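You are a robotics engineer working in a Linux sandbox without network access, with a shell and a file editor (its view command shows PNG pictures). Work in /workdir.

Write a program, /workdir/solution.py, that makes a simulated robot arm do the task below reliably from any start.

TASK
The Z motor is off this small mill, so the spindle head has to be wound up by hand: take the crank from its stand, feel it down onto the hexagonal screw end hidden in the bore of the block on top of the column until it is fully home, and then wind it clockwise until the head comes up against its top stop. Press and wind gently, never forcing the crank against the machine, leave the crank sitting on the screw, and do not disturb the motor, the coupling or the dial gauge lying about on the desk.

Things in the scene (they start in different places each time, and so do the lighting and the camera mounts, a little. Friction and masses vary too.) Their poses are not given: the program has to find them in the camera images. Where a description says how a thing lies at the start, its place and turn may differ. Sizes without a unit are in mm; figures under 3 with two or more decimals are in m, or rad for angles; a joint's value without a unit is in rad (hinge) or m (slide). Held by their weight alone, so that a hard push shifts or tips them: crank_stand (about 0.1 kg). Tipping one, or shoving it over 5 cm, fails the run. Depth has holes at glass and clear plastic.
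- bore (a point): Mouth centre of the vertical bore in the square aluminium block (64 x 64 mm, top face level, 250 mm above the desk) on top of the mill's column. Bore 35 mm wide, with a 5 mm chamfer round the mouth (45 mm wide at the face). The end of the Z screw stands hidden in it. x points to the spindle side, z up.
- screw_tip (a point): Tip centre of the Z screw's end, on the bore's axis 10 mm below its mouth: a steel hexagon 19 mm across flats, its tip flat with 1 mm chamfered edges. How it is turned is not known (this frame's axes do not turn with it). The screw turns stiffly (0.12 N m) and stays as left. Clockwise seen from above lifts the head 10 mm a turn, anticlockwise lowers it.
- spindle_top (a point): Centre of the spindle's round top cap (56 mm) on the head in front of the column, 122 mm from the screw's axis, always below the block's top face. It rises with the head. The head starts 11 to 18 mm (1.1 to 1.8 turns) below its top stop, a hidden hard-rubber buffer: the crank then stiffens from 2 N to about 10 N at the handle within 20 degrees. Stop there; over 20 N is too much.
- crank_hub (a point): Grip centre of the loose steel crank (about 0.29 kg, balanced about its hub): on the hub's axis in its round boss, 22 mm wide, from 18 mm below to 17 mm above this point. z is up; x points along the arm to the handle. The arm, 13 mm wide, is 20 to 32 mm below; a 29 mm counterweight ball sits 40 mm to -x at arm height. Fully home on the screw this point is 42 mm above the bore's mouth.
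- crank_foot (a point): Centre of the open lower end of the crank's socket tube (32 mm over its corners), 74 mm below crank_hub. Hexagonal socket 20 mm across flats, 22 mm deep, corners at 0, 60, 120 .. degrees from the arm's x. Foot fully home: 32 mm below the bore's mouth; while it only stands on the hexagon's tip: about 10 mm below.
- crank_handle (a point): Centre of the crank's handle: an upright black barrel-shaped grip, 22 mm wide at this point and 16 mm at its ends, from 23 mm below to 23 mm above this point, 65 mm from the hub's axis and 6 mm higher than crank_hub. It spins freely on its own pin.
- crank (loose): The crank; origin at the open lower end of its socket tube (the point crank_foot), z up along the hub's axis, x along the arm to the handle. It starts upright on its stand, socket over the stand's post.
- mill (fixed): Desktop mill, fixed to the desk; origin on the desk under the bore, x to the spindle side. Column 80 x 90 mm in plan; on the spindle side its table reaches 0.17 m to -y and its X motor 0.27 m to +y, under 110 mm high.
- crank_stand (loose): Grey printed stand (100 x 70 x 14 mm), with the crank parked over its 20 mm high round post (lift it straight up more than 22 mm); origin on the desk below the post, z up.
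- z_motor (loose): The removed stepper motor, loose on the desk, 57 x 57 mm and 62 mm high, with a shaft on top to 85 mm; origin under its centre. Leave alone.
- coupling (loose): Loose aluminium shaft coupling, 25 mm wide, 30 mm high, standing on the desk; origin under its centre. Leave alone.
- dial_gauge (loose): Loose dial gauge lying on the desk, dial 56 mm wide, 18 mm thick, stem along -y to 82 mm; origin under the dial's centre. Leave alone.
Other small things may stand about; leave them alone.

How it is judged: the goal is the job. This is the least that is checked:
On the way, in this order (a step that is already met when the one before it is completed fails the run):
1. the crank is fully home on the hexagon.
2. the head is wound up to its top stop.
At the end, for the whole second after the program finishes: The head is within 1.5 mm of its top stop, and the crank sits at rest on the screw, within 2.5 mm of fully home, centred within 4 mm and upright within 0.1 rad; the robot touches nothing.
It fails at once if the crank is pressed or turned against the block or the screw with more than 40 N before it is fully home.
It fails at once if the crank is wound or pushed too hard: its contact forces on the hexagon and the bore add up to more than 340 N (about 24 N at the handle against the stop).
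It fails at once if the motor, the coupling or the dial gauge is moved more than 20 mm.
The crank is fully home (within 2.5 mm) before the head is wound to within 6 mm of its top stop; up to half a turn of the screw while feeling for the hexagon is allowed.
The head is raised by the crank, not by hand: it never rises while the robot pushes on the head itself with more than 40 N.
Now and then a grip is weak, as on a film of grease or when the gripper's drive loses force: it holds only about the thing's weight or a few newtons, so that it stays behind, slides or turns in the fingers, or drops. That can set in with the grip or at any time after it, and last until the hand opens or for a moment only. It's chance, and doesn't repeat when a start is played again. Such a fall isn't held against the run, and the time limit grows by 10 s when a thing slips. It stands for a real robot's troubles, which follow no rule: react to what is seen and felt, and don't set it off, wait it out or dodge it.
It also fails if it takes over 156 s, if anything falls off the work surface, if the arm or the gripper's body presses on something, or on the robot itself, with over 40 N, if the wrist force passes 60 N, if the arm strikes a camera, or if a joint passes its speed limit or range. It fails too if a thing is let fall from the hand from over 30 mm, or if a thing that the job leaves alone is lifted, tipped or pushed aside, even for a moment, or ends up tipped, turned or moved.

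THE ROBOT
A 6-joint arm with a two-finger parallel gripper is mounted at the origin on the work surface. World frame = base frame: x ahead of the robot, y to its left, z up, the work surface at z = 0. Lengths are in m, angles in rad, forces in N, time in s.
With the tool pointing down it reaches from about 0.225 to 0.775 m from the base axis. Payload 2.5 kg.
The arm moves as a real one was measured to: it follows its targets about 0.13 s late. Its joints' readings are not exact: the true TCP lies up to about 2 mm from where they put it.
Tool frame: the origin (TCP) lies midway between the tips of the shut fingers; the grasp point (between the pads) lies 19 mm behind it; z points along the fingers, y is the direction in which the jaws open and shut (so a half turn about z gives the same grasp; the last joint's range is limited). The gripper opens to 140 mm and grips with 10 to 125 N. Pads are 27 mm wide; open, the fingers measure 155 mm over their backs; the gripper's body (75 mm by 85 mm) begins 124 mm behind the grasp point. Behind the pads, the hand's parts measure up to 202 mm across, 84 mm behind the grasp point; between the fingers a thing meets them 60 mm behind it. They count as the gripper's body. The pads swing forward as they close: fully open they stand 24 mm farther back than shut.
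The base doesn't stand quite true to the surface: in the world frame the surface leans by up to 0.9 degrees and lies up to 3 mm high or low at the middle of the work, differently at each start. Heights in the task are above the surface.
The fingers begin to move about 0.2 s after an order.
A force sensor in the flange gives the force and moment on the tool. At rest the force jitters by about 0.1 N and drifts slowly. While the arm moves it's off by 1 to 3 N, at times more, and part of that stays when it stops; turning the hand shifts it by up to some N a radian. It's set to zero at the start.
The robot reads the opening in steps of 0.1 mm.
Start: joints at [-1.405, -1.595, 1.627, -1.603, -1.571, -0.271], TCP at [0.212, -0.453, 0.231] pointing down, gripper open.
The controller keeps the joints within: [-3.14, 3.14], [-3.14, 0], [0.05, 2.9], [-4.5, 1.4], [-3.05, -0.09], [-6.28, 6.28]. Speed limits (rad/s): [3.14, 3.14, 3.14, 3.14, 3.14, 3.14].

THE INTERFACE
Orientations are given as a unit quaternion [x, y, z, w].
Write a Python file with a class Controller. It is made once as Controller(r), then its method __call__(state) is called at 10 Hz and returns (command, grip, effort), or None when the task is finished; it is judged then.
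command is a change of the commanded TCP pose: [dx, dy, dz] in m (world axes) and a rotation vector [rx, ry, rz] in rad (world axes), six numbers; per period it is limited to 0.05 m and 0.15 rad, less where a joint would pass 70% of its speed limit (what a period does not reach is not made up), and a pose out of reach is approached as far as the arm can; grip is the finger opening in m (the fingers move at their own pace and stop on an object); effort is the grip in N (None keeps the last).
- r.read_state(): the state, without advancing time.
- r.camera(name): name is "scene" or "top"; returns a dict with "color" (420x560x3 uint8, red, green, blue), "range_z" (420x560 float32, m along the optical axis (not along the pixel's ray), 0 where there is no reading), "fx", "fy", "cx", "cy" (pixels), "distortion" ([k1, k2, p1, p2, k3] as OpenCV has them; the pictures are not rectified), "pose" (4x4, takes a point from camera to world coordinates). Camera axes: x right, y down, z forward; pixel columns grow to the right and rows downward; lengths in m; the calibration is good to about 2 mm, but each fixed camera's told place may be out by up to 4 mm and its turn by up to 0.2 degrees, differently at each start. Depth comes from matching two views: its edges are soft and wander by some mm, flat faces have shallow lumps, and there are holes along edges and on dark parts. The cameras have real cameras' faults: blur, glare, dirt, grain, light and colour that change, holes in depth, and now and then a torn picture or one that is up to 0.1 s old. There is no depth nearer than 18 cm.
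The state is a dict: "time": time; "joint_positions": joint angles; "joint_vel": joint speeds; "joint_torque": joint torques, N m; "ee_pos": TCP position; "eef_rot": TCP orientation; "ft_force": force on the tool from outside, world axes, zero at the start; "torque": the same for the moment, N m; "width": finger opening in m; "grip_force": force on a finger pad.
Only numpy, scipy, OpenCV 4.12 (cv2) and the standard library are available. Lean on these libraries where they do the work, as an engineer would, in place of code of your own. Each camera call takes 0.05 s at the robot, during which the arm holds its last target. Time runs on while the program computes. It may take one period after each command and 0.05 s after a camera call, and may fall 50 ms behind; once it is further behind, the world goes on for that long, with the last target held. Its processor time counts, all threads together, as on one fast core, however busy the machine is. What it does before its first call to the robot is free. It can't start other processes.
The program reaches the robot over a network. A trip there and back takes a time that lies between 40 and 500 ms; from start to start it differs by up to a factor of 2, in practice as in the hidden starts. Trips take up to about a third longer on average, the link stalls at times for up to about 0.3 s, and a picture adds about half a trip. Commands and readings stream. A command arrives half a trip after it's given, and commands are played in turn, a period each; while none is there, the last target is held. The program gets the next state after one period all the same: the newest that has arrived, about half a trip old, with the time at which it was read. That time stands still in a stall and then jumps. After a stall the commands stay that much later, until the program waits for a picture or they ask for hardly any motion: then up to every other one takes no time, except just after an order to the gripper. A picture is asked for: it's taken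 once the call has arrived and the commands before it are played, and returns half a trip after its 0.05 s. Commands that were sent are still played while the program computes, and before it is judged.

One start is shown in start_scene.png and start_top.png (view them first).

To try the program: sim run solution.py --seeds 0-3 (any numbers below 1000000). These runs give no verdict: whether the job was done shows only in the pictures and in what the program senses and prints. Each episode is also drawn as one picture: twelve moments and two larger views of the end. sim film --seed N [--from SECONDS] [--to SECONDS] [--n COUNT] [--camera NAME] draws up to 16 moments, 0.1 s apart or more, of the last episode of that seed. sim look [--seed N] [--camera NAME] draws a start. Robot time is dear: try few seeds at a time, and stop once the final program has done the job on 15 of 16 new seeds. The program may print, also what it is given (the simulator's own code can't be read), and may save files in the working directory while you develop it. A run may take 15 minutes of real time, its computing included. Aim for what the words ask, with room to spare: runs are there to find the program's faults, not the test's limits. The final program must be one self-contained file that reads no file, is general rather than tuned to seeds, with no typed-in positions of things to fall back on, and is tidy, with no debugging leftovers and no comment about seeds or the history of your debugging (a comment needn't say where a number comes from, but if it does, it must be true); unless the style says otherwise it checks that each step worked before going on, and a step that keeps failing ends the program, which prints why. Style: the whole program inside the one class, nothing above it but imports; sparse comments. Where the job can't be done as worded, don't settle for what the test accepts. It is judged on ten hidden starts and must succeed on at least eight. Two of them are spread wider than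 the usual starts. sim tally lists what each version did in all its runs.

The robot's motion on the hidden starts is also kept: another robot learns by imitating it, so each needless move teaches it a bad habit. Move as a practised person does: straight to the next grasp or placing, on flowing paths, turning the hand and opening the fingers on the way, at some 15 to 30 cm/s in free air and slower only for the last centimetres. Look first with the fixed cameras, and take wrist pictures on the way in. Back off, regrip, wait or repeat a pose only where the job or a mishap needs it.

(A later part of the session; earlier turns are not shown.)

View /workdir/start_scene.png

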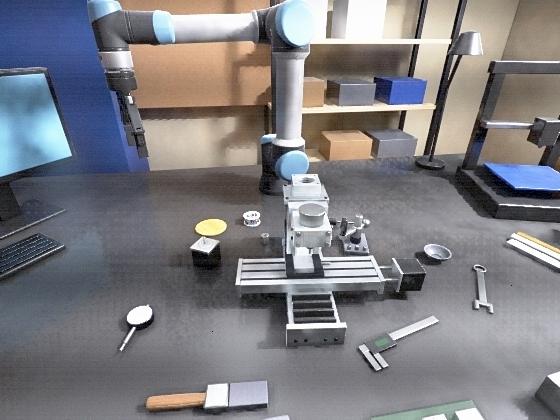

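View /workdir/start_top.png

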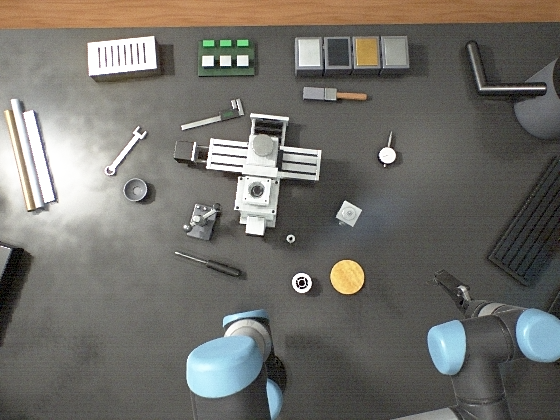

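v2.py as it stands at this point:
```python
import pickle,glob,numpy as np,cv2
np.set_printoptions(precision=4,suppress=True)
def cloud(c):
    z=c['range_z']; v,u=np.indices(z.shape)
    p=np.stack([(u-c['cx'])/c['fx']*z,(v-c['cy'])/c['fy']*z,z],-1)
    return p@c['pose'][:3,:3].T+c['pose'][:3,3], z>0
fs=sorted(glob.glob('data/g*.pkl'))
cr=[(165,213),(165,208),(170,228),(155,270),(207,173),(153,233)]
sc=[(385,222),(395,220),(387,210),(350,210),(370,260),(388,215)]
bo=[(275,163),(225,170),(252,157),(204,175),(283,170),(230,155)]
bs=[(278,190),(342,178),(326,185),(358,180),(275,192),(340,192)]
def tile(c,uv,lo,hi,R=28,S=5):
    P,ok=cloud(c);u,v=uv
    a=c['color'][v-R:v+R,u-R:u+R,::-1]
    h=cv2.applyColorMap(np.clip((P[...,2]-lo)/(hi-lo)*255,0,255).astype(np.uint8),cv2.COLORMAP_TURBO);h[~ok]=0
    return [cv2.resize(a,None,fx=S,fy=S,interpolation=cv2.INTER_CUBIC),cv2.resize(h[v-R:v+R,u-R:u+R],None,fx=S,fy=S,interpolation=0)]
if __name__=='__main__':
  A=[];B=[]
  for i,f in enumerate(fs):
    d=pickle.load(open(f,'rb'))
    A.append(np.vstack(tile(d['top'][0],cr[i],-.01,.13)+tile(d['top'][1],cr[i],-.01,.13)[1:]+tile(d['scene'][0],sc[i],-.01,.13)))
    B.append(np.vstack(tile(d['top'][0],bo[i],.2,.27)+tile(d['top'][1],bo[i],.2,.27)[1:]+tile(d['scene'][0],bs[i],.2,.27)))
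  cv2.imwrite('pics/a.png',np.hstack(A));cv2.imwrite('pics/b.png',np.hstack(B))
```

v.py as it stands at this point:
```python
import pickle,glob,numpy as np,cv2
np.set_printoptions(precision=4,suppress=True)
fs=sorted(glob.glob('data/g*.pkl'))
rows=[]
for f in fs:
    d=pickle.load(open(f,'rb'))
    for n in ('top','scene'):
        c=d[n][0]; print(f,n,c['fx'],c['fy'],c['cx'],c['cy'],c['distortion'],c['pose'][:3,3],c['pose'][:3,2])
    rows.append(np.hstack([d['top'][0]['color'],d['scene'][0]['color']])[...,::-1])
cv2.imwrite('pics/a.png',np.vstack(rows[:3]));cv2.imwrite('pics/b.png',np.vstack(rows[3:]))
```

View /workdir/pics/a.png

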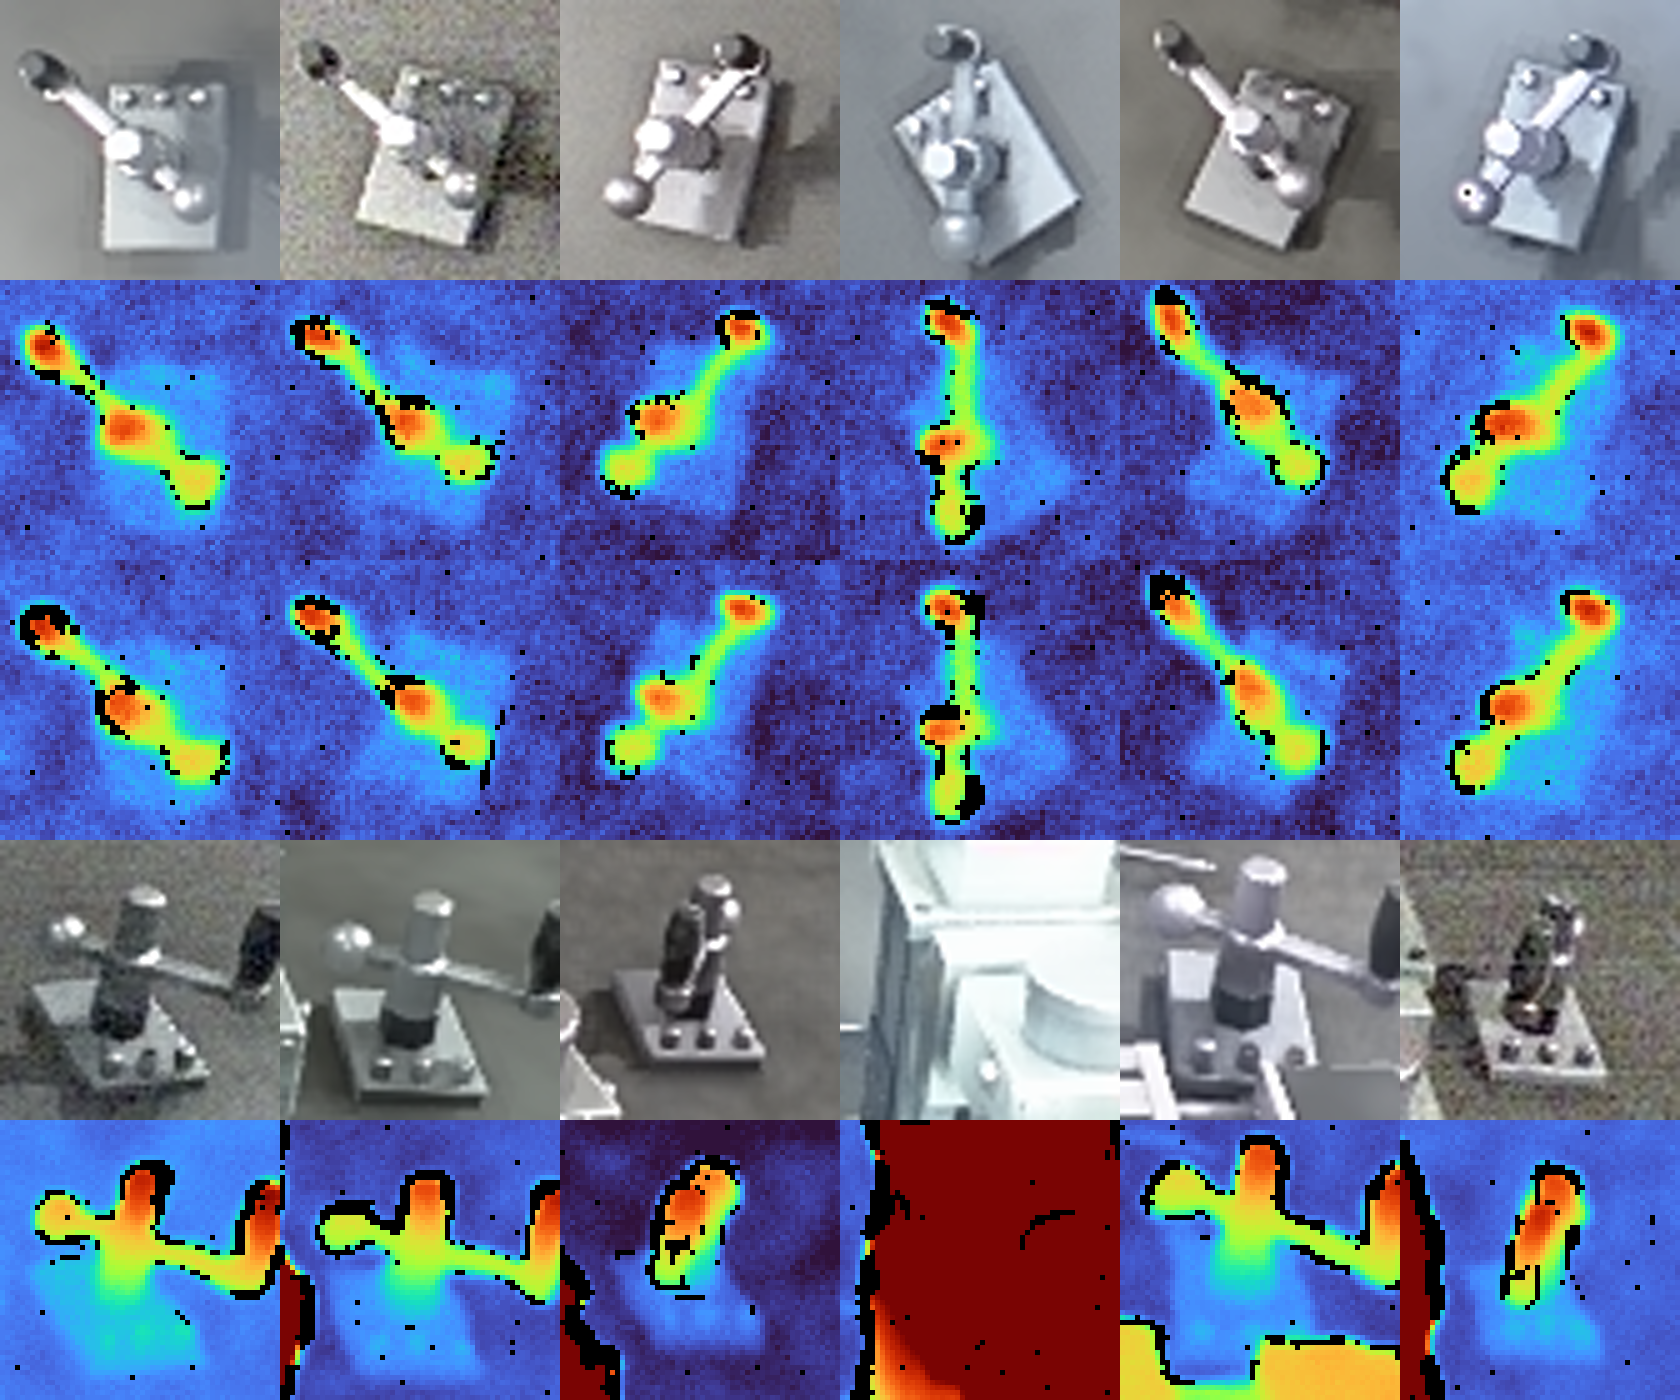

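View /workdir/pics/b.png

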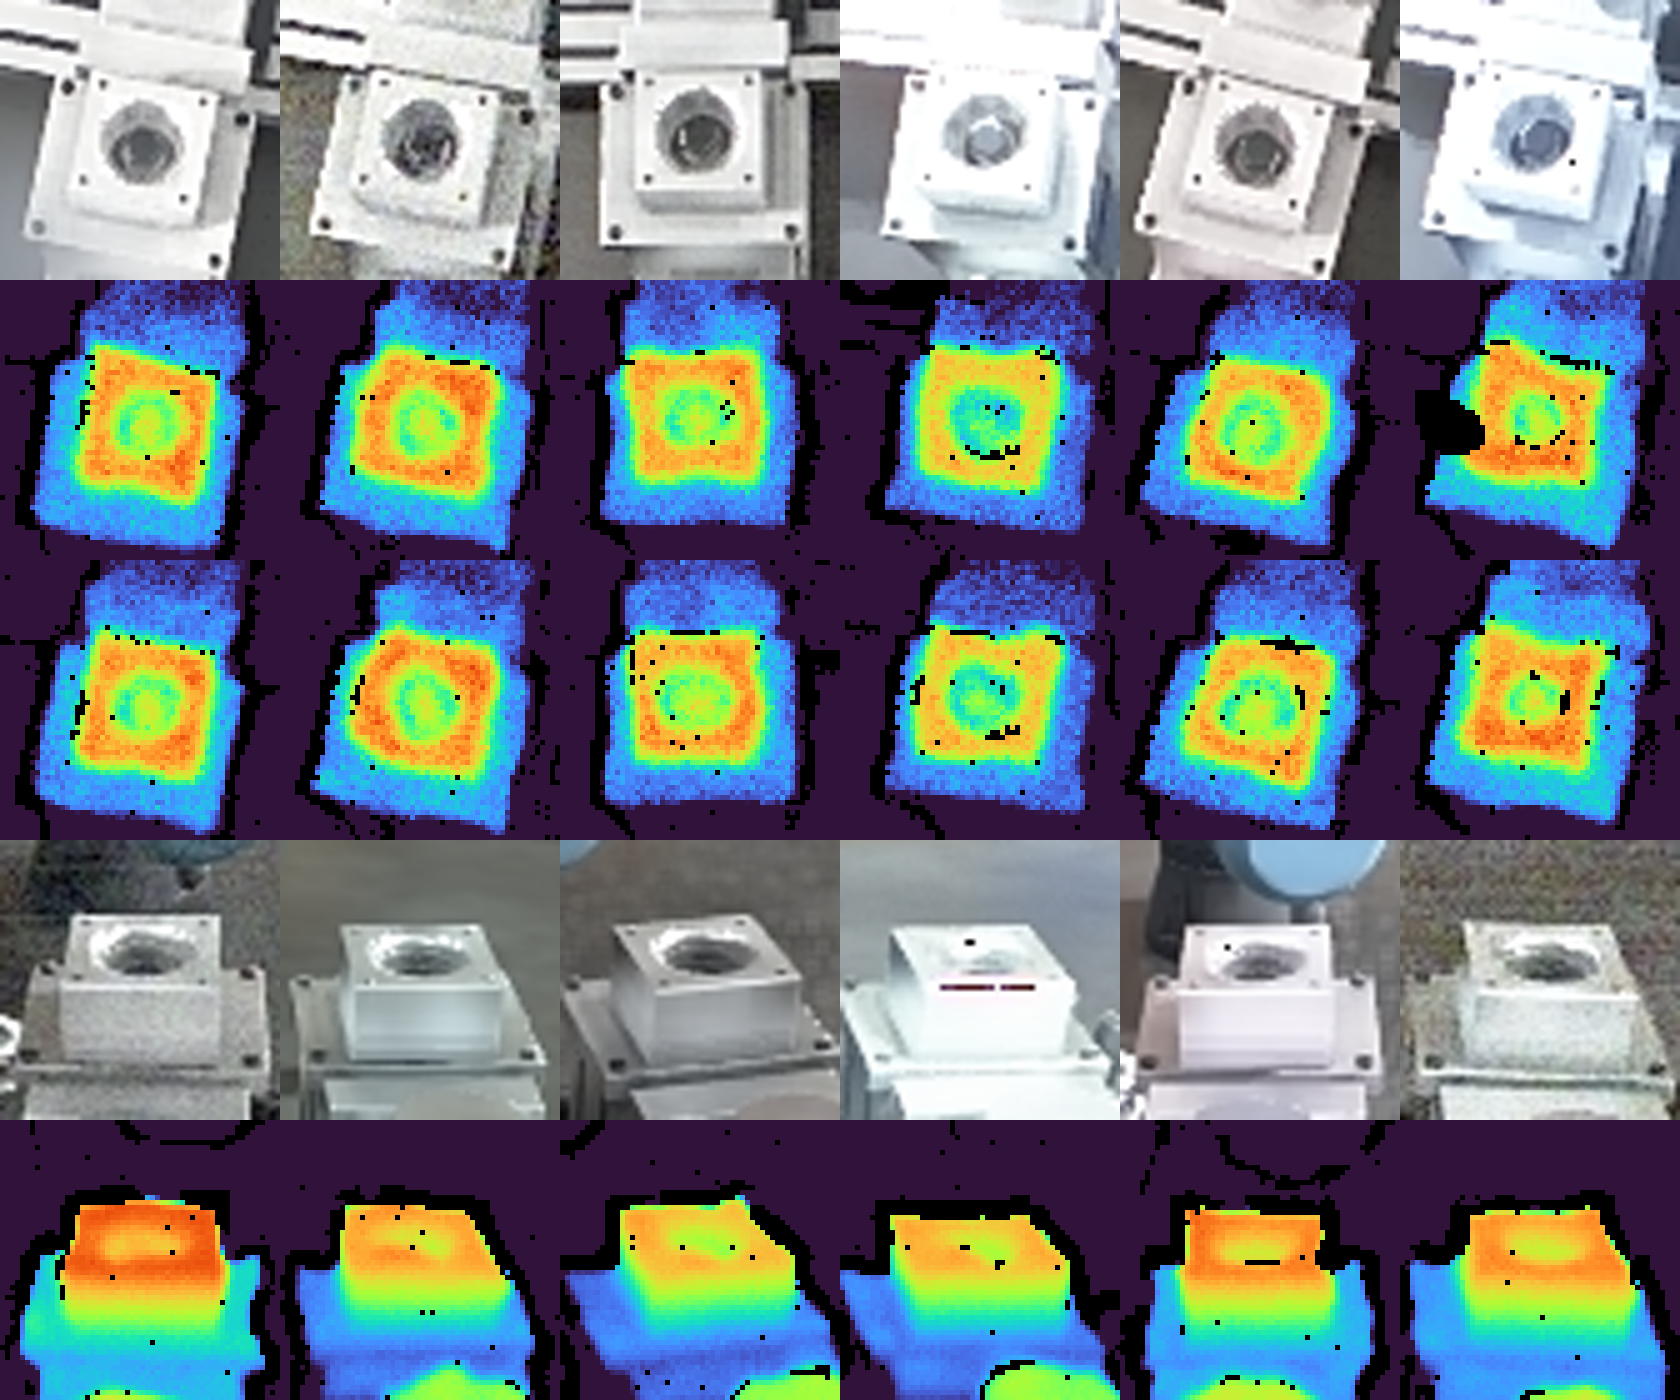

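```bash
cd /workdir; cat > v3.py <<'E'
from v2 import *
for i,f in enumerate(fs):
    d=pickle.load(open(f,'rb'))
    for n,uv in (('top',bo[i]),('scene',bs[i])):
      for c in d[n][:2]:
        P,ok=cloud(c)
        m=ok&(abs(P[...,2])<.03)&(P[...,0]>.15)&(P[...,0]<.85)&(abs(P[...,1])<.5)
        Q=P[m];A=np.c_[Q[:,:2]-[.5,0],np.ones(len(Q))];k=np.ones(len(Q),bool)
        for t in (.01,.006,.004,.004,.004):
            w=np.linalg.lstsq(A[k],Q[k,2],rcond=None)[0];k=abs(A@w-Q[:,2])<t
        h=P[...,2]-((P[...,:2]-[.5,0])@w[:2]+w[2])
        u,v=uv;s=(slice(v-22,v+22),slice(u-22,u+22))
        hh=h[s];mm=ok[s]&(hh>.243)&(hh<.27)
        print(i,n,'tilt deg',np.degrees(w[:2]),'z0 %.1f'%(w[2]*1e3),'sd %.1f'%((A@w-Q[:,2])[k].std()*1e3),'blk',np.median(hh[mm]).round(4),P[s][mm].mean(0))
E
python3 v3.py
cat > v4.py <<'E'
from v2 import *
T=[]
for i in (0,2,4):
    d=pickle.load(open(fs[i],'rb'))
    r=[]
    for n,uv in (('top',cr[i]),('scene',sc[i]),('top',bo[i])):
        a=np.mean([c['color'] for c in d[n]],0).astype(np.uint8)[...,::-1];u,v=uv;R=32
        r.append(cv2.resize(a[v-R:v+R,u-R:u+R],None,fx=8,fy=8,interpolation=cv2.INTER_CUBIC))
    T.append(np.hstack(r))
cv2.imwrite('pics/a.png',np.vstack(T))
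E
python3 v4.py
```

View /workdir/pics/a.png

```text
0 top tilt deg [0.0071 0.5871] z0 0.8 sd 2.1 blk 0.2483 [ 0.5781 -0.0684  0.2485]
0 top tilt deg [-0.0017  0.5921] z0 1.0 sd 2.1 blk 0.2485 [ 0.5768 -0.0688  0.2486]
0 scene tilt deg [-0.2379  0.6245] z0 9.3 sd 1.5 blk 0.2467 [ 0.5833 -0.0693  0.2545]
0 scene tilt deg [-0.2368  0.6211] z0 9.2 sd 1.6 blk 0.2468 [ 0.5837 -0.0682  0.2548]
1 top tilt deg [0.2579 0.5729] z0 0.1 sd 2.1 blk 0.2485 [0.5621 0.0621 0.2495]
1 top tilt deg [0.2728 0.5666] z0 -0.0 sd 2.1 blk 0.2486 [0.5622 0.0639 0.2495]
1 scene tilt deg [0.1379 0.833 ] z0 -1.9 sd 1.6 blk 0.2484 [0.5624 0.0612 0.2471]
1 scene tilt deg [0.1578 0.8183] z0 -2.0 sd 1.6 blk 0.2482 [0.5632 0.0625 0.2469]
2 top tilt deg [0.9095 0.1231] z0 -1.8 sd 2.1 blk 0.2479 [0.5791 0.0241 0.2473]
2 top tilt deg [0.8902 0.1406] z0 -1.7 sd 2.1 blk 0.2481 [0.5775 0.0235 0.2479]
2 scene tilt deg [0.8967 0.2006] z0 -4.2 sd 1.6 blk 0.2476 [0.5853 0.0228 0.2448]
2 scene tilt deg [0.9115 0.1905] z0 -4.2 sd 1.6 blk 0.2474 [0.5854 0.023  0.2443]
3 top tilt deg [-0.8337  0.1737] z0 -4.3 sd 2.1 blk 0.2482 [0.5646 0.1256 0.2432]
3 top tilt deg [-0.7882  0.1675] z0 -4.2 sd 2.1 blk 0.2489 [0.5647 0.127  0.2441]
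3 scene tilt deg [-0.6981  0.0756] z0 0.4 sd 1.5 blk 0.2466 [0.5787 0.112  0.2461]
3 scene tilt deg [-0.7164  0.0671] z0 0.5 sd 1.5 blk 0.2466 [0.5791 0.1121 0.246 ]
4 top tilt deg [-0.5097 -0.1991] z0 -0.8 sd 2.1 blk 0.2482 [ 0.564  -0.0607  0.2472]
4 top tilt deg [-0.5124 -0.1587] z0 -0.9 sd 2.1 blk 0.2481 [ 0.5652 -0.0621  0.2468]
4 scene tilt deg [-0.6298 -0.0704] z0 2.5 sd 1.5 blk 0.2484 [ 0.5693 -0.061   0.2499]
4 scene tilt deg [-0.6302 -0.0802] z0 2.5 sd 1.6 blk 0.2488 [ 0.5705 -0.0602  0.2501]
5 top tilt deg [0.006  0.7729] z0 2.8 sd 2.1 blk 0.2464 [0.5953 0.0566 0.2501]
5 top tilt deg [0.0246 0.7341] z0 2.6 sd 2.1 blk 0.2468 [0.5929 0.055  0.2503]
5 scene tilt deg [-0.1397  0.7022] z0 1.3 sd 1.5 blk 0.2476 [0.609  0.0507 0.2488]
5 scene tilt deg [-0.1517  0.7007] z0 1.3 sd 1.5 blk 0.2476 [0.6088 0.0502 0.2488]
```

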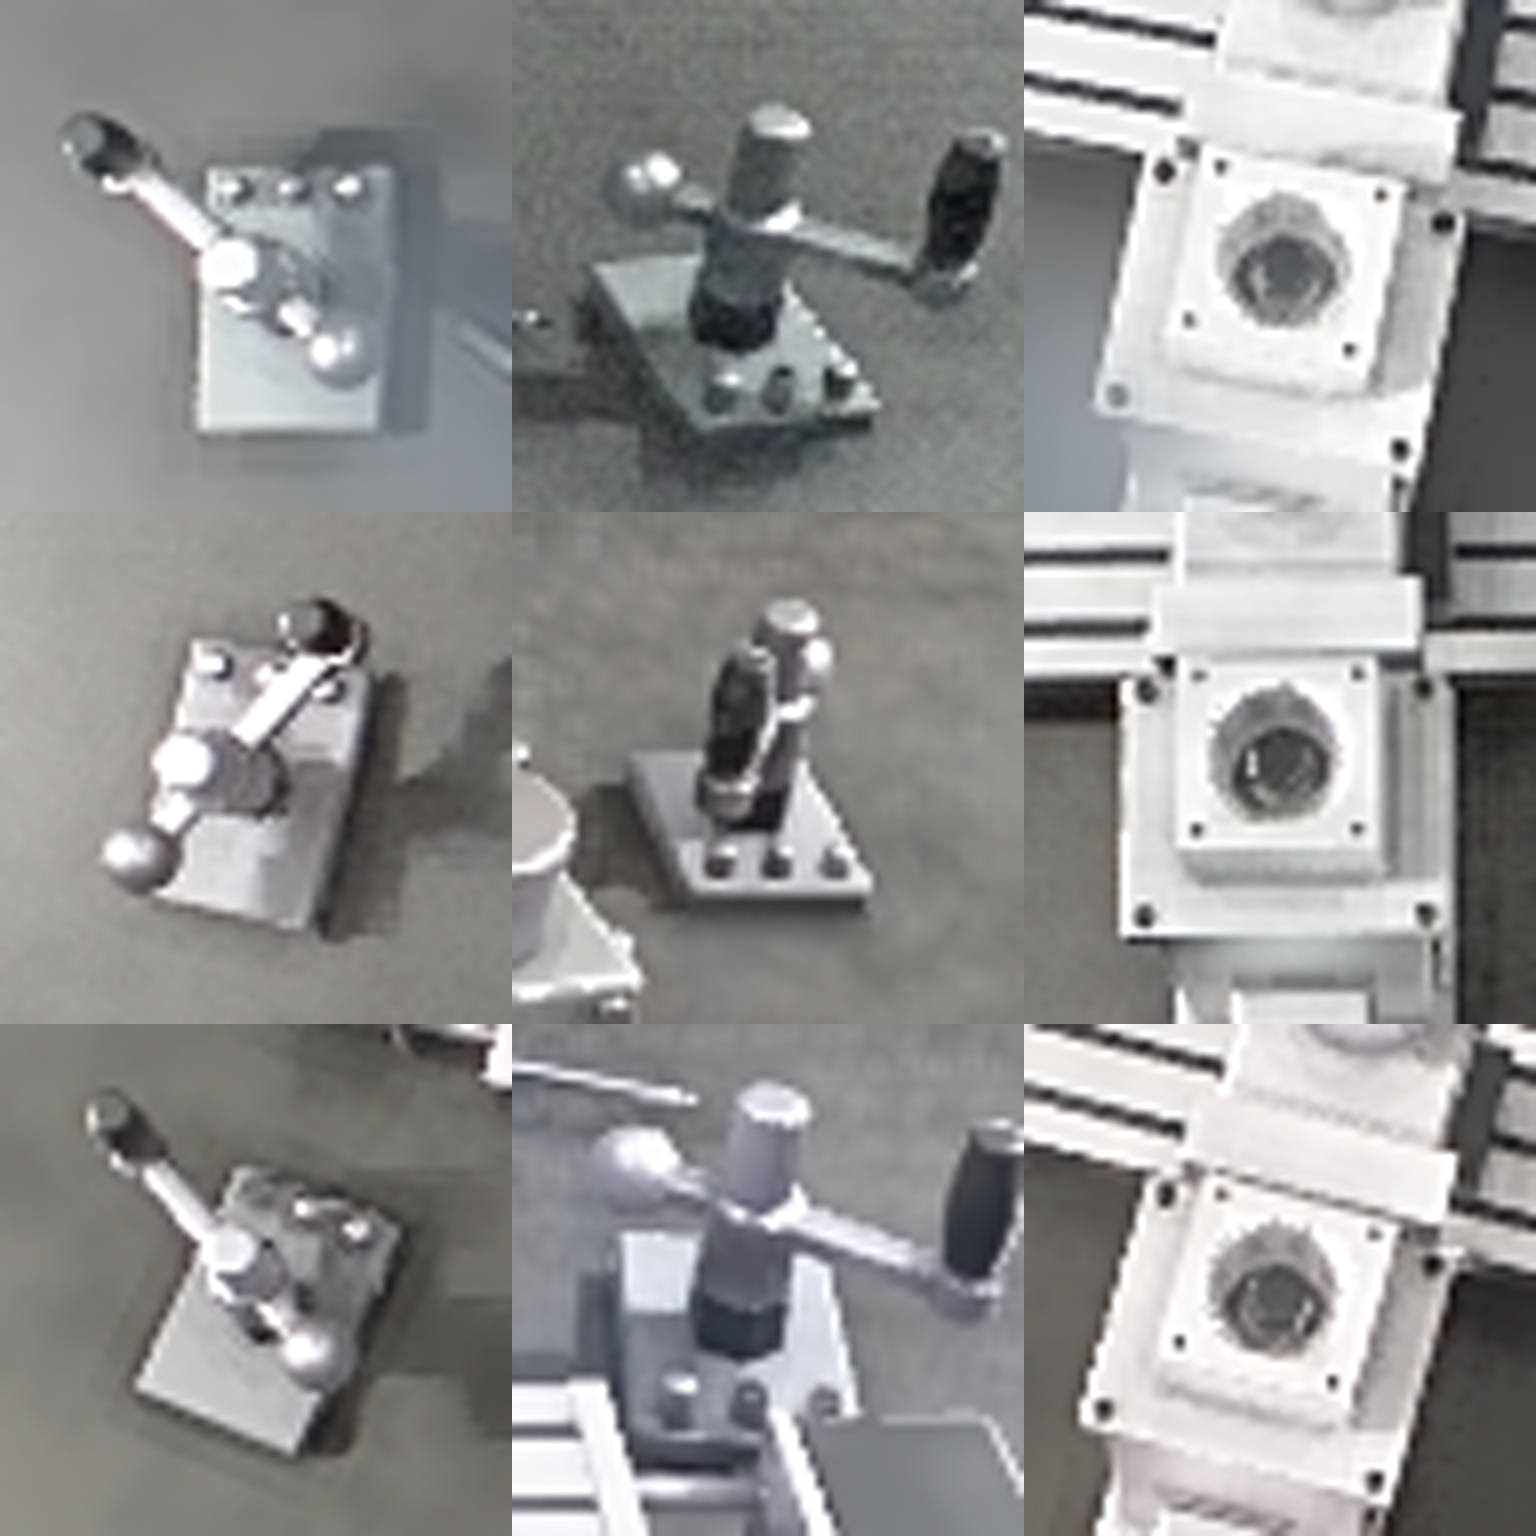

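```bash
cd /workdir; cat > per.py <<'E'
import numpy as np
import cv2
from scipy import ndimage
from scipy.spatial.transform import Rotation as Rot


class Controller:
    UP = np.array([0., 0., 1.])

    # ---------------------------------------------------------------- seeing

    def look(self, name, count=1):
        shots = [self.r.camera(name) for _ in range(count)]
        c = shots[0]
        z = np.stack([s["range_z"] for s in shots])
        z = z.sum(0) / np.maximum((z > 0).sum(0), 1)
        grey = np.mean([cv2.cvtColor(s["color"], cv2.COLOR_RGB2GRAY) for s in shots], 0)
        grey = cv2.GaussianBlur(grey.astype(np.float32), (0, 0), .7)
        K = np.array([[c["fx"], 0, c["cx"]], [0, c["fy"], c["cy"]], [0, 0, 1]])
        v, u = np.indices(z.shape)
        rays = np.stack([u, v, np.ones_like(u)], -1) @ np.linalg.inv(K).T
        R, eye = c["pose"][:3, :3], c["pose"][:3, 3].copy()
        return dict(K=K, R=R, eye=eye, z=z, points=(rays * z[..., None]) @ R.T + eye,
                    slope=[cv2.Sobel(grey, cv2.CV_32F, i, 1 - i) / 8 for i in (1, 0)])

    @staticmethod
    def project(view, p):
        q = (p - view["eye"]) @ view["R"] @ view["K"].T
        return q[..., :2] / q[..., 2:], q[..., 2]

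    @staticmethod
    def sample(image, uv, order=1):
        return ndimage.map_coordinates(image, [uv[..., 1], uv[..., 0]], order=order)

    def behind(self, view, p):
        """How far behind each point the seen surface lies (nan where unread)."""
        uv, z = self.project(view, p)
        seen = self.sample(view["z"], uv, 0)
        return np.where(seen > 0, seen - z, np.nan)

    @staticmethod
    def fit_desk(view):
        p = view["points"][::3, ::3][view["z"][::3, ::3] > 0]
        p = p[(abs(p[:, 2]) < .03) & (abs(p[:, 0] - .5) < .35) & (abs(p[:, 1]) < .5)]
        A, keep = np.c_[p[:, :2], np.ones(len(p))], slice(None)
        for band in (.01, .006, .004, .004, .004):
            plane = np.linalg.lstsq(A[keep], p[keep, 2], rcond=None)[0]
            keep = abs(A @ plane - p[:, 2]) < band
        return plane

    def height(self, p):
        return p[..., 2] - p[..., :2] @ self.desk[:2] - self.desk[2]

    def at_height(self, p, h):
        return p + np.multiply.outer(h - self.height(p), self.UP)

    def upright(self, yaw):
        return self.lean * Rot.from_rotvec(np.multiply.outer(yaw, self.UP))

    @staticmethod
    def ring(radius, z, n=24, x=0.):
        a = np.arange(n) * 2 * np.pi / n
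        return np.c_[x + radius * np.cos(a), radius * np.sin(a), np.full(n, z)]

    def match(self, view, places, turns, solid, empty):
        """Best of all places and turns for a shape given as surface points and empty points."""
        turned = np.einsum("tij,nj->tni", turns.as_matrix(), np.vstack([solid, empty]))
        gap = self.behind(view, places[:, None, None] + turned)
        n = len(solid)
        miss = np.concatenate([abs(gap[..., :n]) / .02, 1 - gap[..., n:] / .02], -1)
        cost = np.nan_to_num(miss.clip(0, 1), nan=.4).mean(-1)
        i, j = np.unravel_index(cost.argmin(), cost.shape)
        return places[i], j, cost[i, j]

    def spots(self, view, low, high, h, cell=.005):
        p = view["points"][view["z"] > 0]
        reach, level = np.hypot(p[:, 0], p[:, 1]), self.height(p)
        p = p[(level > low) & (level < high) & (reach > .22) & (reach < .8) & (p[:, 0] > 0)]
        cells = np.unique(np.round(p[:, :2] / cell), axis=0) * cell
        return self.at_height(np.c_[cells, np.zeros(len(cells))], h)

    def edge_score(self, view, points, normals):
        """Mean contrast across an outline, for each of many placings of it."""
        uv = self.project(view, points)[0]
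        across = self.project(view, points + .001 * normals)[0] - uv
        across /= np.linalg.norm(across, axis=-1, keepdims=True) + 1e-9
        g = sum(self.sample(view["slope"][i], uv) * across[..., i] for i in (0, 1))
        return g

    @staticmethod
    def grid(*axes):
        return np.stack(np.meshgrid(*axes, indexing="ij"), -1).reshape(-1, len(axes))

    def find_bore(self, view):
        solid = np.vstack([self.ring(.027, 0, 12), self.ring(.004, -.010, 4)])
        empty = np.vstack([self.ring(.052, 0, 12), self.ring(.012, .008, 4)])
        places = self.spots(view, .225, .26, .25, .003)
        bore, _, cost = self.match(view, places, self.upright(np.zeros(1)), solid, empty)
        return bore, cost

    def refine_bore(self, view, bore):
        rim = self.lean.apply(self.ring(.0225, 0, 48))
        for step in (.001, .00025):
            s = np.arange(-6, 7) * step
            places = self.at_height(bore + self.grid(s, s, [0]), .25)
            g = self.edge_score(view, places[:, None] + rim, rim / .0225)
            score = np.tanh(g / 25).mean(-1)
            bore = places[score.argmax()]
        return bore, score.max()

    def crank_shape(self):
        solid = [[0, 0, .014], [.004, 0, .012], [-.004, 0, .012], [.065, 0, .024], [.065, .003, .02],
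                 [.065, -.003, .02], [.028, 0, -.022], [.036, 0, -.022], [.044, 0, -.022],
                 [-.04, 0, -.012], [-.04, .006, -.014], [-.04, -.006, -.014], [-.046, 0, -.014]]
        empty = [[x, s * y, -.03] for s in (-1, 1)
                 for x, y in ((-.06, .016), (-.04, .026), (0, .03), (.03, .018), (.045, .018), (.07, .026))]
        return np.array(solid), np.array(empty + [[-.066, 0, -.03], [.092, 0, -.02], [.033, 0, .005]])

    def crank_outline(self, toward):
        """Outline points about the hub and their normals, seen from a direction in the crank's frame."""
        side = np.cross(self.UP, toward)
        side /= np.linalg.norm(side)
        rise = np.cross(toward, side)
        c = self.ring(1, 0, 20)
        disc = c[:, :1] * side + c[:, 1:2] * rise
        parts = [([-.04, 0, -.026] + .0145 * disc[disc[:, 0] < .7], disc[disc[:, 0] < .7]),
                 ([0, 0, .017] + .0105 * c, c)]
        far = c[c @ toward < 0]
        parts.append(([.065, 0, .029] + .008 * far, far))
        for s in (-1, 1):
            x = np.linspace(.022, .05, 7)
            z = -.02 if s * toward[1] < 0 else -.03
            parts.append((np.c_[x, np.full(7, s * .0065), np.full(7, z)], np.tile([0, s, 0], (7, 1))))
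            z = np.linspace(-.014, .014, 5)
            parts.append((np.outer(z, self.UP) + s * .011 * side, np.tile(s * side, (5, 1))))
            parts.append(([.065, 0, .006] + np.outer(z, self.UP) + np.outer(.011 - 5.7 * z ** 2, s * side),
                          np.tile(s * side, (5, 1))))
        return [np.vstack(a) for a in zip(*parts)]

    def refine_crank(self, view, hub, yaw):
        toward = self.upright(yaw).inv().apply(view["eye"] - hub)
        points, normals = self.crank_outline(toward / np.linalg.norm(toward))
        h = self.height(hub)
        for step, n in ((.0012, 5), (.0004, 3)):
            s = np.arange(-n, n + 1) * step
            g = self.grid(s, s, s / .045)
            hubs = self.at_height(hub + g * [1, 1, 0], h)
            R = self.upright(yaw + g[:, 2]).as_matrix().transpose(0, 2, 1)
            e = self.edge_score(view, hubs[:, None] + points @ R, normals @ R)
            score = np.tanh(abs(e) / 20).mean(-1)
            hub, yaw = hubs[score.argmax()], yaw + g[score.argmax(), 2]
        return hub, yaw, score.max()

    def find_crank(self, view):
        yaws = np.arange(36) * np.pi / 18
        places = self.spots(view, .088, .115, .088)
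        hub, j, cost = self.match(view, places, self.upright(yaws), *self.crank_shape())
        s = np.arange(-4, 5) * .0015
        yaws = yaws[j] + np.arange(-5, 6) * .03
        hub, j, cost = self.match(view, hub + self.grid(s, s, [0]), self.upright(yaws), *self.crank_shape())
        return hub, yaws[j], cost
E
cat > t1.py <<'E'
from per import *
import pickle,glob,time
np.set_printoptions(precision=1,suppress=True)
class R:
    def __init__(s,d,k): s.d=d;s.k={'top':k,'scene':k}
    def camera(s,n): s.k[n]+=1; return s.d[n][(s.k[n]-1)%len(s.d[n])]
def draw(c,v,img,P,ctr,R=30,S=5):
    uv=c.project(v,P)[0];u,w=c.project(v,ctr)[0].round().astype(int)
    a=cv2.resize(img[w-R:w+R,u-R:u+R,::-1],None,fx=S,fy=S,interpolation=cv2.INTER_CUBIC)
    for p in (uv-[u-R,w-R]+.5)*S-.5: cv2.circle(a,tuple(p.round().astype(int)),1,(0,0,255),-1)
    return a
if __name__=='__main__':
  T=[]
  for f in sorted(glob.glob('data/g*.pkl')):
    d=pickle.load(open(f,'rb'))
    for k in range(3):
        c=Controller();c.r=R(d,k);t=time.process_time()
        v=c.look('top');s=c.look('scene');c.desk=dk=c.fit_desk(v);c.lean=Rot.from_rotvec([c.desk[1],-c.desk[0],0])
        b0,cb=c.find_bore(v);b,sb=c.refine_bore(v,b0)
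        h0,y0,cc=c.find_crank(v);h,y,scr=c.refine_crank(v,h0,y0)
        t=time.process_time()-t
        c.desk=c.fit_desk(s);b1,c1=c.find_bore(s);b2,s2=c.refine_bore(s,b1);h2,y2,s3=c.refine_crank(s,c.at_height(h+b2-b,.088),y)
        print('%.2fs'%t,'bore',b*1e3,(b0-b)*1e3,'%.2f %.2f'%(cb,sb),'sc',(b2-b)*1e3,(b1-b2)*1e3,'%.2f %.2f'%(c1,s2),'| hub',h*1e3,(h0-h)*1e3,'%.1f %.1f'%(np.degrees(y),np.degrees(y0-y)),'%.2f %.2f'%(cc,scr),'sc',(h2-h)*1e3,'%.1f %.2f'%(np.degrees(y2-y),s3))
    col=[]
    for vv,n,hh,yy,bb in ((v,'top',h,y,b),(s,'scene',h2,y2,b2)):
        tw=c.upright(yy).inv().apply(vv['eye']-hh);P=c.upright(yy).apply(c.crank_outline(tw/np.linalg.norm(tw))[0])+hh
        col+=[draw(c,vv,d[n][2]['color'],P,hh),draw(c,vv,d[n][2]['color'],bb+c.ring(.0225,0),bb)]
    T.append(np.vstack(col));print()
  cv2.imwrite('pics/a.png',np.hstack(T))
E
OMP_NUM_THREADS=1 python3 t1.py
```

View /workdir/pics/a.png

```text
0.35s bore [579.  -66.2 250.3] [ 0.  -2.8 -0. ] 0.08 0.72 sc [ 3.5 -1.2  8. ] [ 2.5 -7.5 -0.1] 0.20 0.44 | hub [474.5 256.3  91.5] [ 2.  -4.8 -0. ] 46.9 3.1 0.10 0.63 sc [-2.1 -8.1  8.6] -2.0 0.65
0.26s bore [579.  -66.2 250.3] [ 0.  -2.8 -0. ] 0.10 0.72 sc [3.5 0.5 7.9] [-3.5 -6.3 -0.1] 0.19 0.47 | hub [474.5 255.5  91.6] [ 0. -2. -0.] 48.1 -1.5 0.09 0.63 sc [-2.5 -6.7  8.4] -4.6 0.70
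0.23s bore [579.  -66.2 250.1] [-3.  -2.8 -0. ] 0.11 0.72 sc [ 3.  -1.2  8.2] [-3.  -7.5 -0.1] 0.17 0.45 | hub [474.7 255.6  91.3] [-1.2 -5.6 -0.1] 48.1 -1.5 0.09 0.63 sc [-2.2 -6.9  8.8] -4.6 0.64

0.25s bore [562.2  65.5 251. ] [1.8 0.5 0. ] 0.07 0.76 sc [ 3.   2.8 -1.7] [-7.2 -5.3 -0.1] 0.19 0.46 | hub [488.6 260.   90.6] [-1.6  0.  -0. ] 49.5 0.5 0.14 0.74 sc [-3.4  1.2 -0.7] -8.1 0.59
0.25s bore [562.2  65.8 250.9] [-1.2  0.3 -0. ] 0.08 0.78 sc [ 0.2  2.8 -1.7] [-7.5 -5.5 -0.1] 0.18 0.40 | hub [489.3 262.4  90.4] [-0.8 -2.4 -0. ] 48.7 3.1 0.14 0.75 sc [-4.1 -1.3 -0.7] -7.1 0.60
0.23s bore [562.5  65.8 250.9] [-1.5  3.3  0. ] 0.08 0.79 sc [ 2.8  1.8 -1.7] [-4.2 -7.5 -0.1] 0.19 0.45 | hub [489.1 261.6  90.7] [ 2.4 -1.6 -0. ] 48.7 3.1 0.12 0.75 sc [-4.1 -0.3 -0.9] -7.1 0.60

0.24s bore [579.5  25.2 249.5] [-3.5 -1.3 -0.1] 0.09 0.86 sc [ 4.7  4.  -2.3] [ 0.8 -2.2  0. ] 0.19 0.60 | hub [408.5 283.1  85.5] [0.  0.4 0. ] 314.6 7.1 0.08 0.70 sc [ 0.3  1.6 -2. ] 4.1 0.58
0.24s bore [579.2  25.2 249.8] [-3.2 -1.3 -0.1] 0.09 0.86 sc [ 1.   0.3 -2.6] [-1.2  7.5  0. ] 0.17 0.46 | hub [403.7 286.1  85.7] [ 2.8 -1.6  0. ] 322.4 -4.1 0.12 0.71 sc [ 1.4  5.5 -2.5] 6.6 0.70
0.21s bore [579.5  25.2 249.4] [-0.5  1.7 -0. ] 0.08 0.86 sc [ 4.8  4.  -2.2] [-2.2  3.8 -0. ] 0.20 0.61 | hub [404.1 286.4  85.3] [ 2.4 -4.4  0. ] 321.8 -3.6 0.09 0.71 sc [ 1.2  4.8 -2.1] 7.1 0.69

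0.22s bore [565.5 127.  245.2] [-7.5  2.   0.1] 0.10 0.60 sc [  7.5 -14.    4.4] [ 6.   4.  -0.1] 0.25 0.12 | hub [320.4 316.7  87.3] [-0.4 -3.2 -0. ] -3.6 3.6 0.12 0.58 sc [  0.3 -13.2   3.6] 7.6 0.32
0.24s bore [565.5 127.  245.2] [-4.5  2.   0.1] 0.07 0.60 sc [ 16.7 -10.    4.3] [-0.2  0.   0. ] 0.24 0.23 | hub [320.5 316.7  87.1] [-2.  -3.2  0. ] -3.6 3.6 0.14 0.58 sc [23.9 -8.   3.6] 0.0 0.35
0.18s bore [565.5 127.  245.3] [-7.5  2.   0.1] 0.07 0.60 sc [ 16.8 -10.    4.2] [-6.2  0.   0.1] 0.23 0.24 | hub [320.1 316.7  87.3] [-1.6 -3.2  0. ] -2.7 1.0 0.14 0.58 sc [23.9 -8.   3.4] -0.5 0.34

0.22s bore [565.  -58.8 248.8] [-1.  -1.3  0. ] 0.09 0.85 sc [ 0.5 -3.8  3.1] [-7.5  2.5  0.1] 0.21 0.44 | hub [586.5 174.4  85.7] [ 2.  -4.4 -0. ] 44.9 5.1 0.10 0.69 sc [-1.9 -1.8  3.7] -1.5 0.70
0.22s bore [565.2 -58.5 248.6] [-1.2 -1.5  0. ] 0.08 0.85 sc [-0.8 -4.   3.3] [-3.5  2.5  0. ] 0.18 0.41 | hub [586.6 174.   85.7] [-1.6 -4.   0. ] 45.2 0.0 0.14 0.67 sc [-2.3 -1.2  3.6] -1.5 0.70
0.28s bore [565.  -58.8 248.9] [-4.  -1.3  0. ] 0.10 0.82 sc [ 0.5 -3.8  3. ] [-4.5  5.5  0. ] 0.18 0.44 | hub [586.4 174.   86. ] [-4.4 -2.   0. ] 45.0 1.5 0.09 0.68 sc [-1.9 -1.3  3.4] -1.5 0.70

0.24s bore [598.   55.2 253.6] [-4.  -1.3 -0. ] 0.19 0.65 sc [ 8.5 -4.7 -2. ] [-6.5  0.5  0. ] 0.16 0.47 | hub [412.3 299.2  94.7] [ 1.2 -1.2 -0. ] 318.3 0.0 0.08 0.67 sc [ 4.5 -2.8 -1.6] 3.6 0.53
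0.23s bore [598.   55.2 253.5] [-1.   1.8  0. ] 0.18 0.65 sc [ 6.8 -4.7 -1.9] [-4.8  0.5  0. ] 0.17 0.44 | hub [412.3 299.4  94.6] [ 1.2 -4.4 -0.1] 318.5 1.5 0.07 0.68 sc [ 4.3 -3.2 -1.5] 1.5 0.53
0.24s bore [598.   55.2 253.4] [-4.   1.8  0. ] 0.16 0.65 sc [ 6.5 -5.  -1.9] [-1.5  6.7  0.1] 0.20 0.43 | hub [412.2 299.3  94.6] [ 0.8 -0.8 -0. ] 318.7 3.1 0.09 0.68 sc [ 4.5 -3.4 -1.6] 3.6 0.58
```

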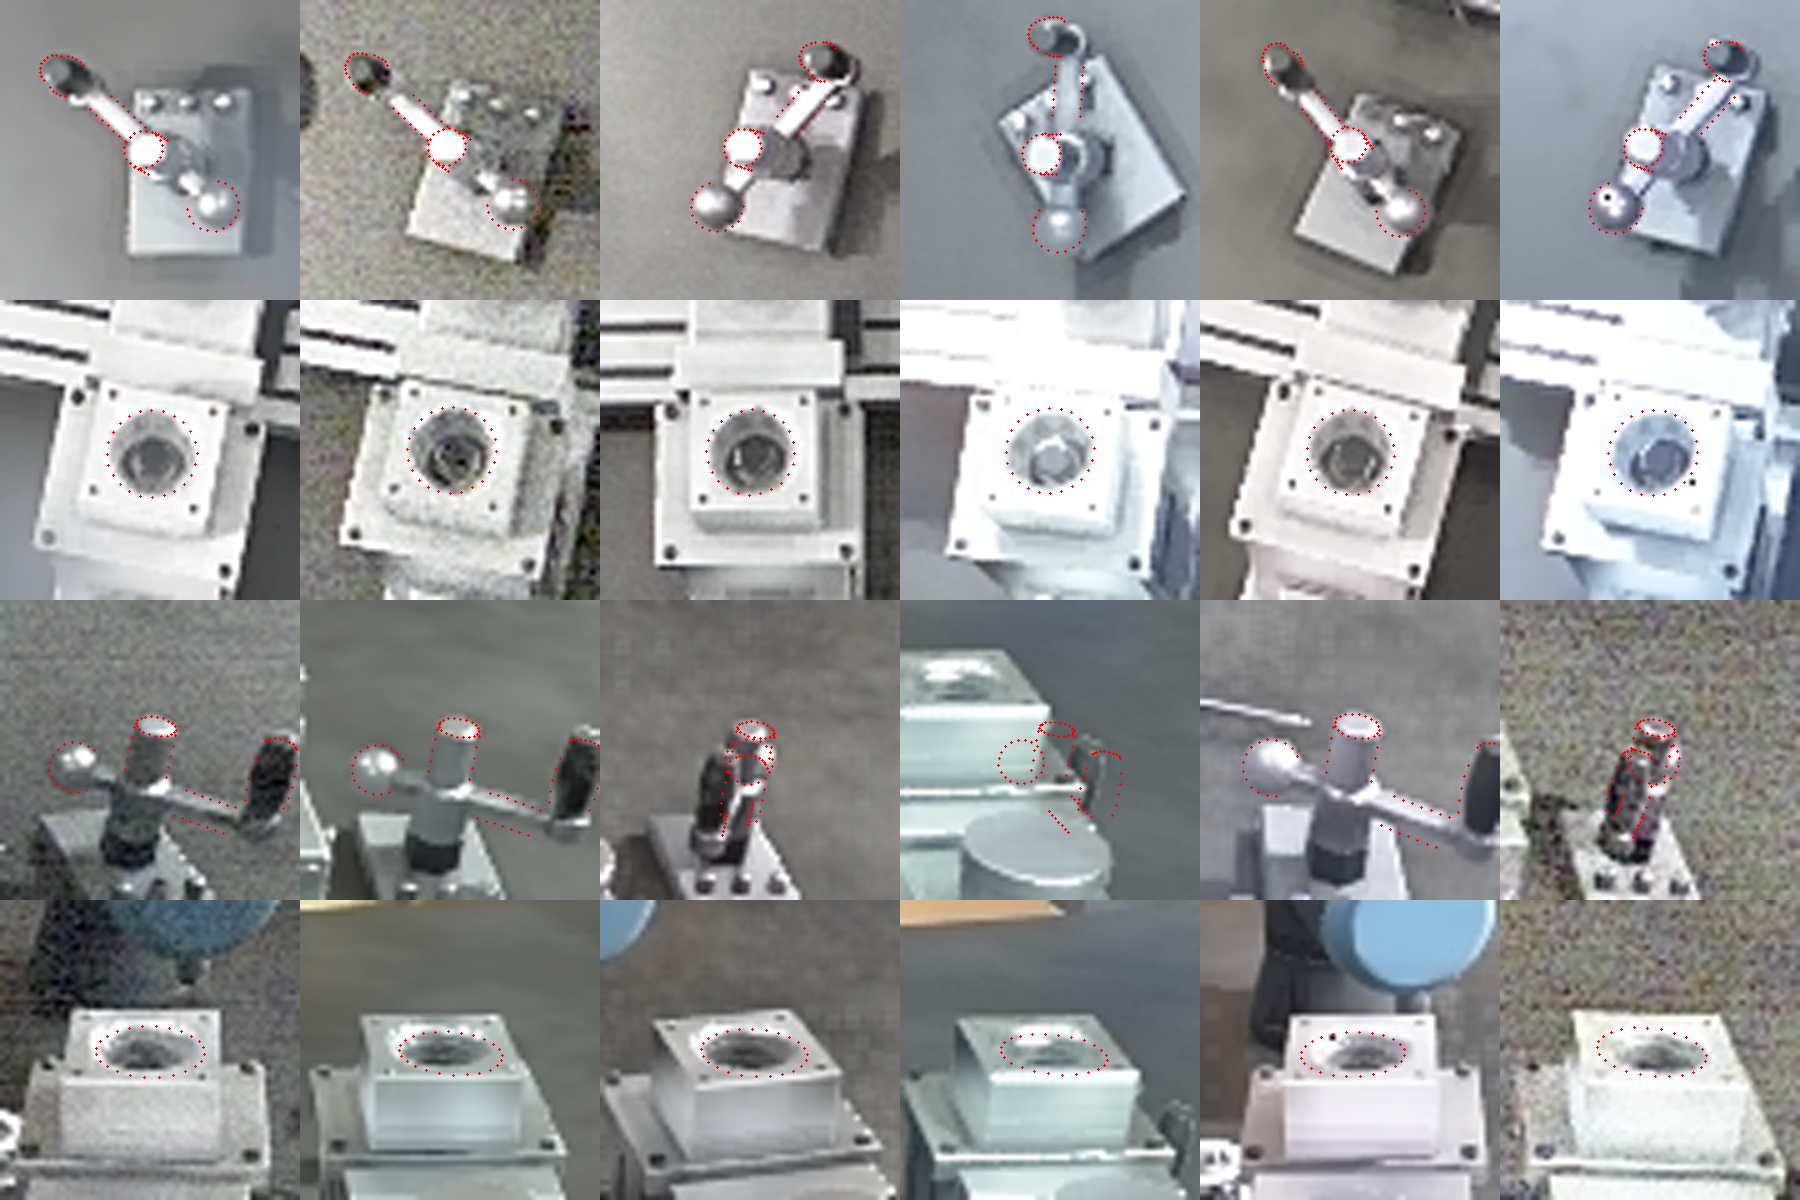

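```bash
cd /workdir; mkdir -p logs; sed -i 's/np.full(7, s \* .0065)/np.full(7, s * .005)/' per.py; cat > mot1.py <<'E'

    def __init__(self, r):
        self.r = r
        self.job = self.run()
        self.log = []
        self.tag = ''

    def __call__(self, state):
        self.state = state
        if not self.log:
            self.pos, self.rot = np.array(state["ee_pos"]), Rot.from_quat(state["eef_rot"])
            self.grip, self.effort = .14, 60.
        self.log.append(dict(state, cmd=self.pos.copy(), cq=self.rot.as_quat(), tag=self.tag))
        try:
            pos, rot = next(self.job)
        except StopIteration:
            import pickle, os, time
            pickle.dump(self.log, open('/workdir/logs/l_%d_%d.pkl' % (time.time(), os.getpid()), 'wb'))
            print('log', os.getpid())
            return None
        command = np.r_[pos - self.pos, (rot * self.rot.inv()).as_rotvec()]
        self.pos, self.rot = np.array(pos), rot
        return command, self.grip, self.effort

    def hand(self, yaw):
        return self.upright(yaw) * Rot.from_rotvec([np.pi, 0, 0])

    def glide(self, points, rot=None, speed=.28, blend=.08, last=.02):
        pts = [self.pos] + list(points)
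        path = [pts[0]]
        u = np.linspace(0, 1, 20)[:, None]
        for a, b, c in zip(pts, pts[1:], pts[2:]):
            p, q = (b + (e - b) * min(.5, blend / np.linalg.norm(e - b)) for e in (a, c))
            path += list((1 - u) ** 2 * p + 2 * u * (1 - u) * b + u ** 2 * q)
        path = np.array(path + [pts[-1]])
        s = np.r_[0, np.cumsum(np.linalg.norm(np.diff(path, axis=0), axis=1))]
        start = self.rot
        turn = ((rot or start) * start.inv()).as_rotvec()
        d = v = 0
        while d < s[-1]:
            left = s[-1] - d
            v = min(v + .05, speed, np.sqrt(last ** 2 + .5 * max(left - .01, 0)))
            d = min(d + v * .1, s[-1])
            f = min(d / s[-1] / .8, 1)
            yield np.array([np.interp(d, s, path[:, i]) for i in range(3)]), Rot.from_rotvec(turn * f * f * (3 - 2 * f)) * start

    def hold(self, n):
        for _ in range(n):
            yield self.pos, self.rot

    def run(self):
        v = self.look('top', 2)
        self.desk = self.fit_desk(v); self.lean = Rot.from_rotvec([self.desk[1], -self.desk[0], 0])
        up = self.lean.apply(self.UP)
        bore = self.refine_bore(v, self.find_bore(v)[0])[0]
        hub, yaw, _ = self.refine_crank(v, *self.find_crank(v)[:2])
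        print(bore, hub, yaw)
        y0 = self.rot.as_euler('ZYX')[0]
        hy = y0 + (yaw - y0 + np.pi / 2) % np.pi - np.pi / 2
        self.grip = .05; self.tag = 'go'
        g = hub - .012 * up
        yield from self.glide([self.at_height(self.pos + .4 * (g - self.pos), .31), self.at_height(g, .31), g], self.hand(hy), blend=.12)
        self.tag = 'close'; self.grip = 0
        yield from self.hold(18)
        self.tag = 'carry'
        over = bore + .062 * up
        yield from self.glide([self.at_height(g, .36), self.at_height(over, .36), over + .008 * up], speed=.22, blend=.05)
        self.tag = 'hover'
        yield from self.hold(12)
        import pickle, os
        pickle.dump((self.r.camera('scene'), self.r.camera('top'), self.state), open('/workdir/logs/h_%d.pkl' % os.getpid(), 'wb'))
        f0 = self.state['ft_force'].copy()
        self.tag = 'down'
        while np.linalg.norm(self.state['ft_force'] - f0) < 5 and self.pos[2] > over[2] - .035:
            yield self.pos - .0003 * up, self.rot
        self.tag = 'held'
        yield from self.hold(15)
        for d in ([1, 0, 0], [-1, 0, 0], [0, 1, 0], [0, -1, 0]):
            self.tag = 'side'
            for i in range(8):
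                if np.linalg.norm(self.state['ft_force'] - f0) > 28: break
                yield self.pos + .0002 * np.array(d), self.rot
            yield from self.hold(6)
E
cat per.py mot1.py > e1.py; sim run e1.py --seeds 0-1
cat > pl.py <<'E'
import pickle,sys,glob,numpy as np
from scipy.spatial.transform import Rotation as Rot
np.set_printoptions(precision=2,suppress=True,linewidth=200,sign=' ',floatmode='fixed')
L=pickle.load(open(sorted(glob.glob('logs/l_*_%s.pkl'%sys.argv[1]))[-1],'rb'))
st=int(sys.argv[2]);tags=sys.argv[3:]
for i,s in enumerate(L):
    if i%st==0 and (not tags or s['tag'] in tags):
        print(i,'%.2f'%s['time'],s['tag'],s['ee_pos']*1e3,(s['cmd']-s['ee_pos'])*1e3,'y%.1f'%np.degrees(Rot.from_quat(s['eef_rot']).as_euler('ZYX')[0]),'F',s['ft_force'],'M',s['torque'],'w%.1f g%.0f'%(s['width']*1e3,s['grip_force']),s.get('note',''))
E
```

```text
seed 0: ran (25.41 s)
  peaks (forces smoothed over 0.04 s; joint_speed as a share of its limit): {'wrist_N': 4.36, 'joint_speed': 0.46}
  printed:
    [ 0.579      -0.06625     0.25013624] [0.4746     0.255      0.09140618] 0.8215535148860537
    log 2906
seed 1: ran (26.45 s)
  peaks (forces smoothed over 0.04 s; joint_speed as a share of its limit): {'wrist_N': 13.95, 'joint_speed': 0.34}
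  printed:
    [0.5655     0.127      0.24513928] [0.3199     0.3168     0.08727223] -0.03333333333333333
    log 2907
seed 0 drawn, picture: /workdir/pics/film_8_0.png
seed 1 drawn, picture: /workdir/pics/film_8_1.png
2 run
```

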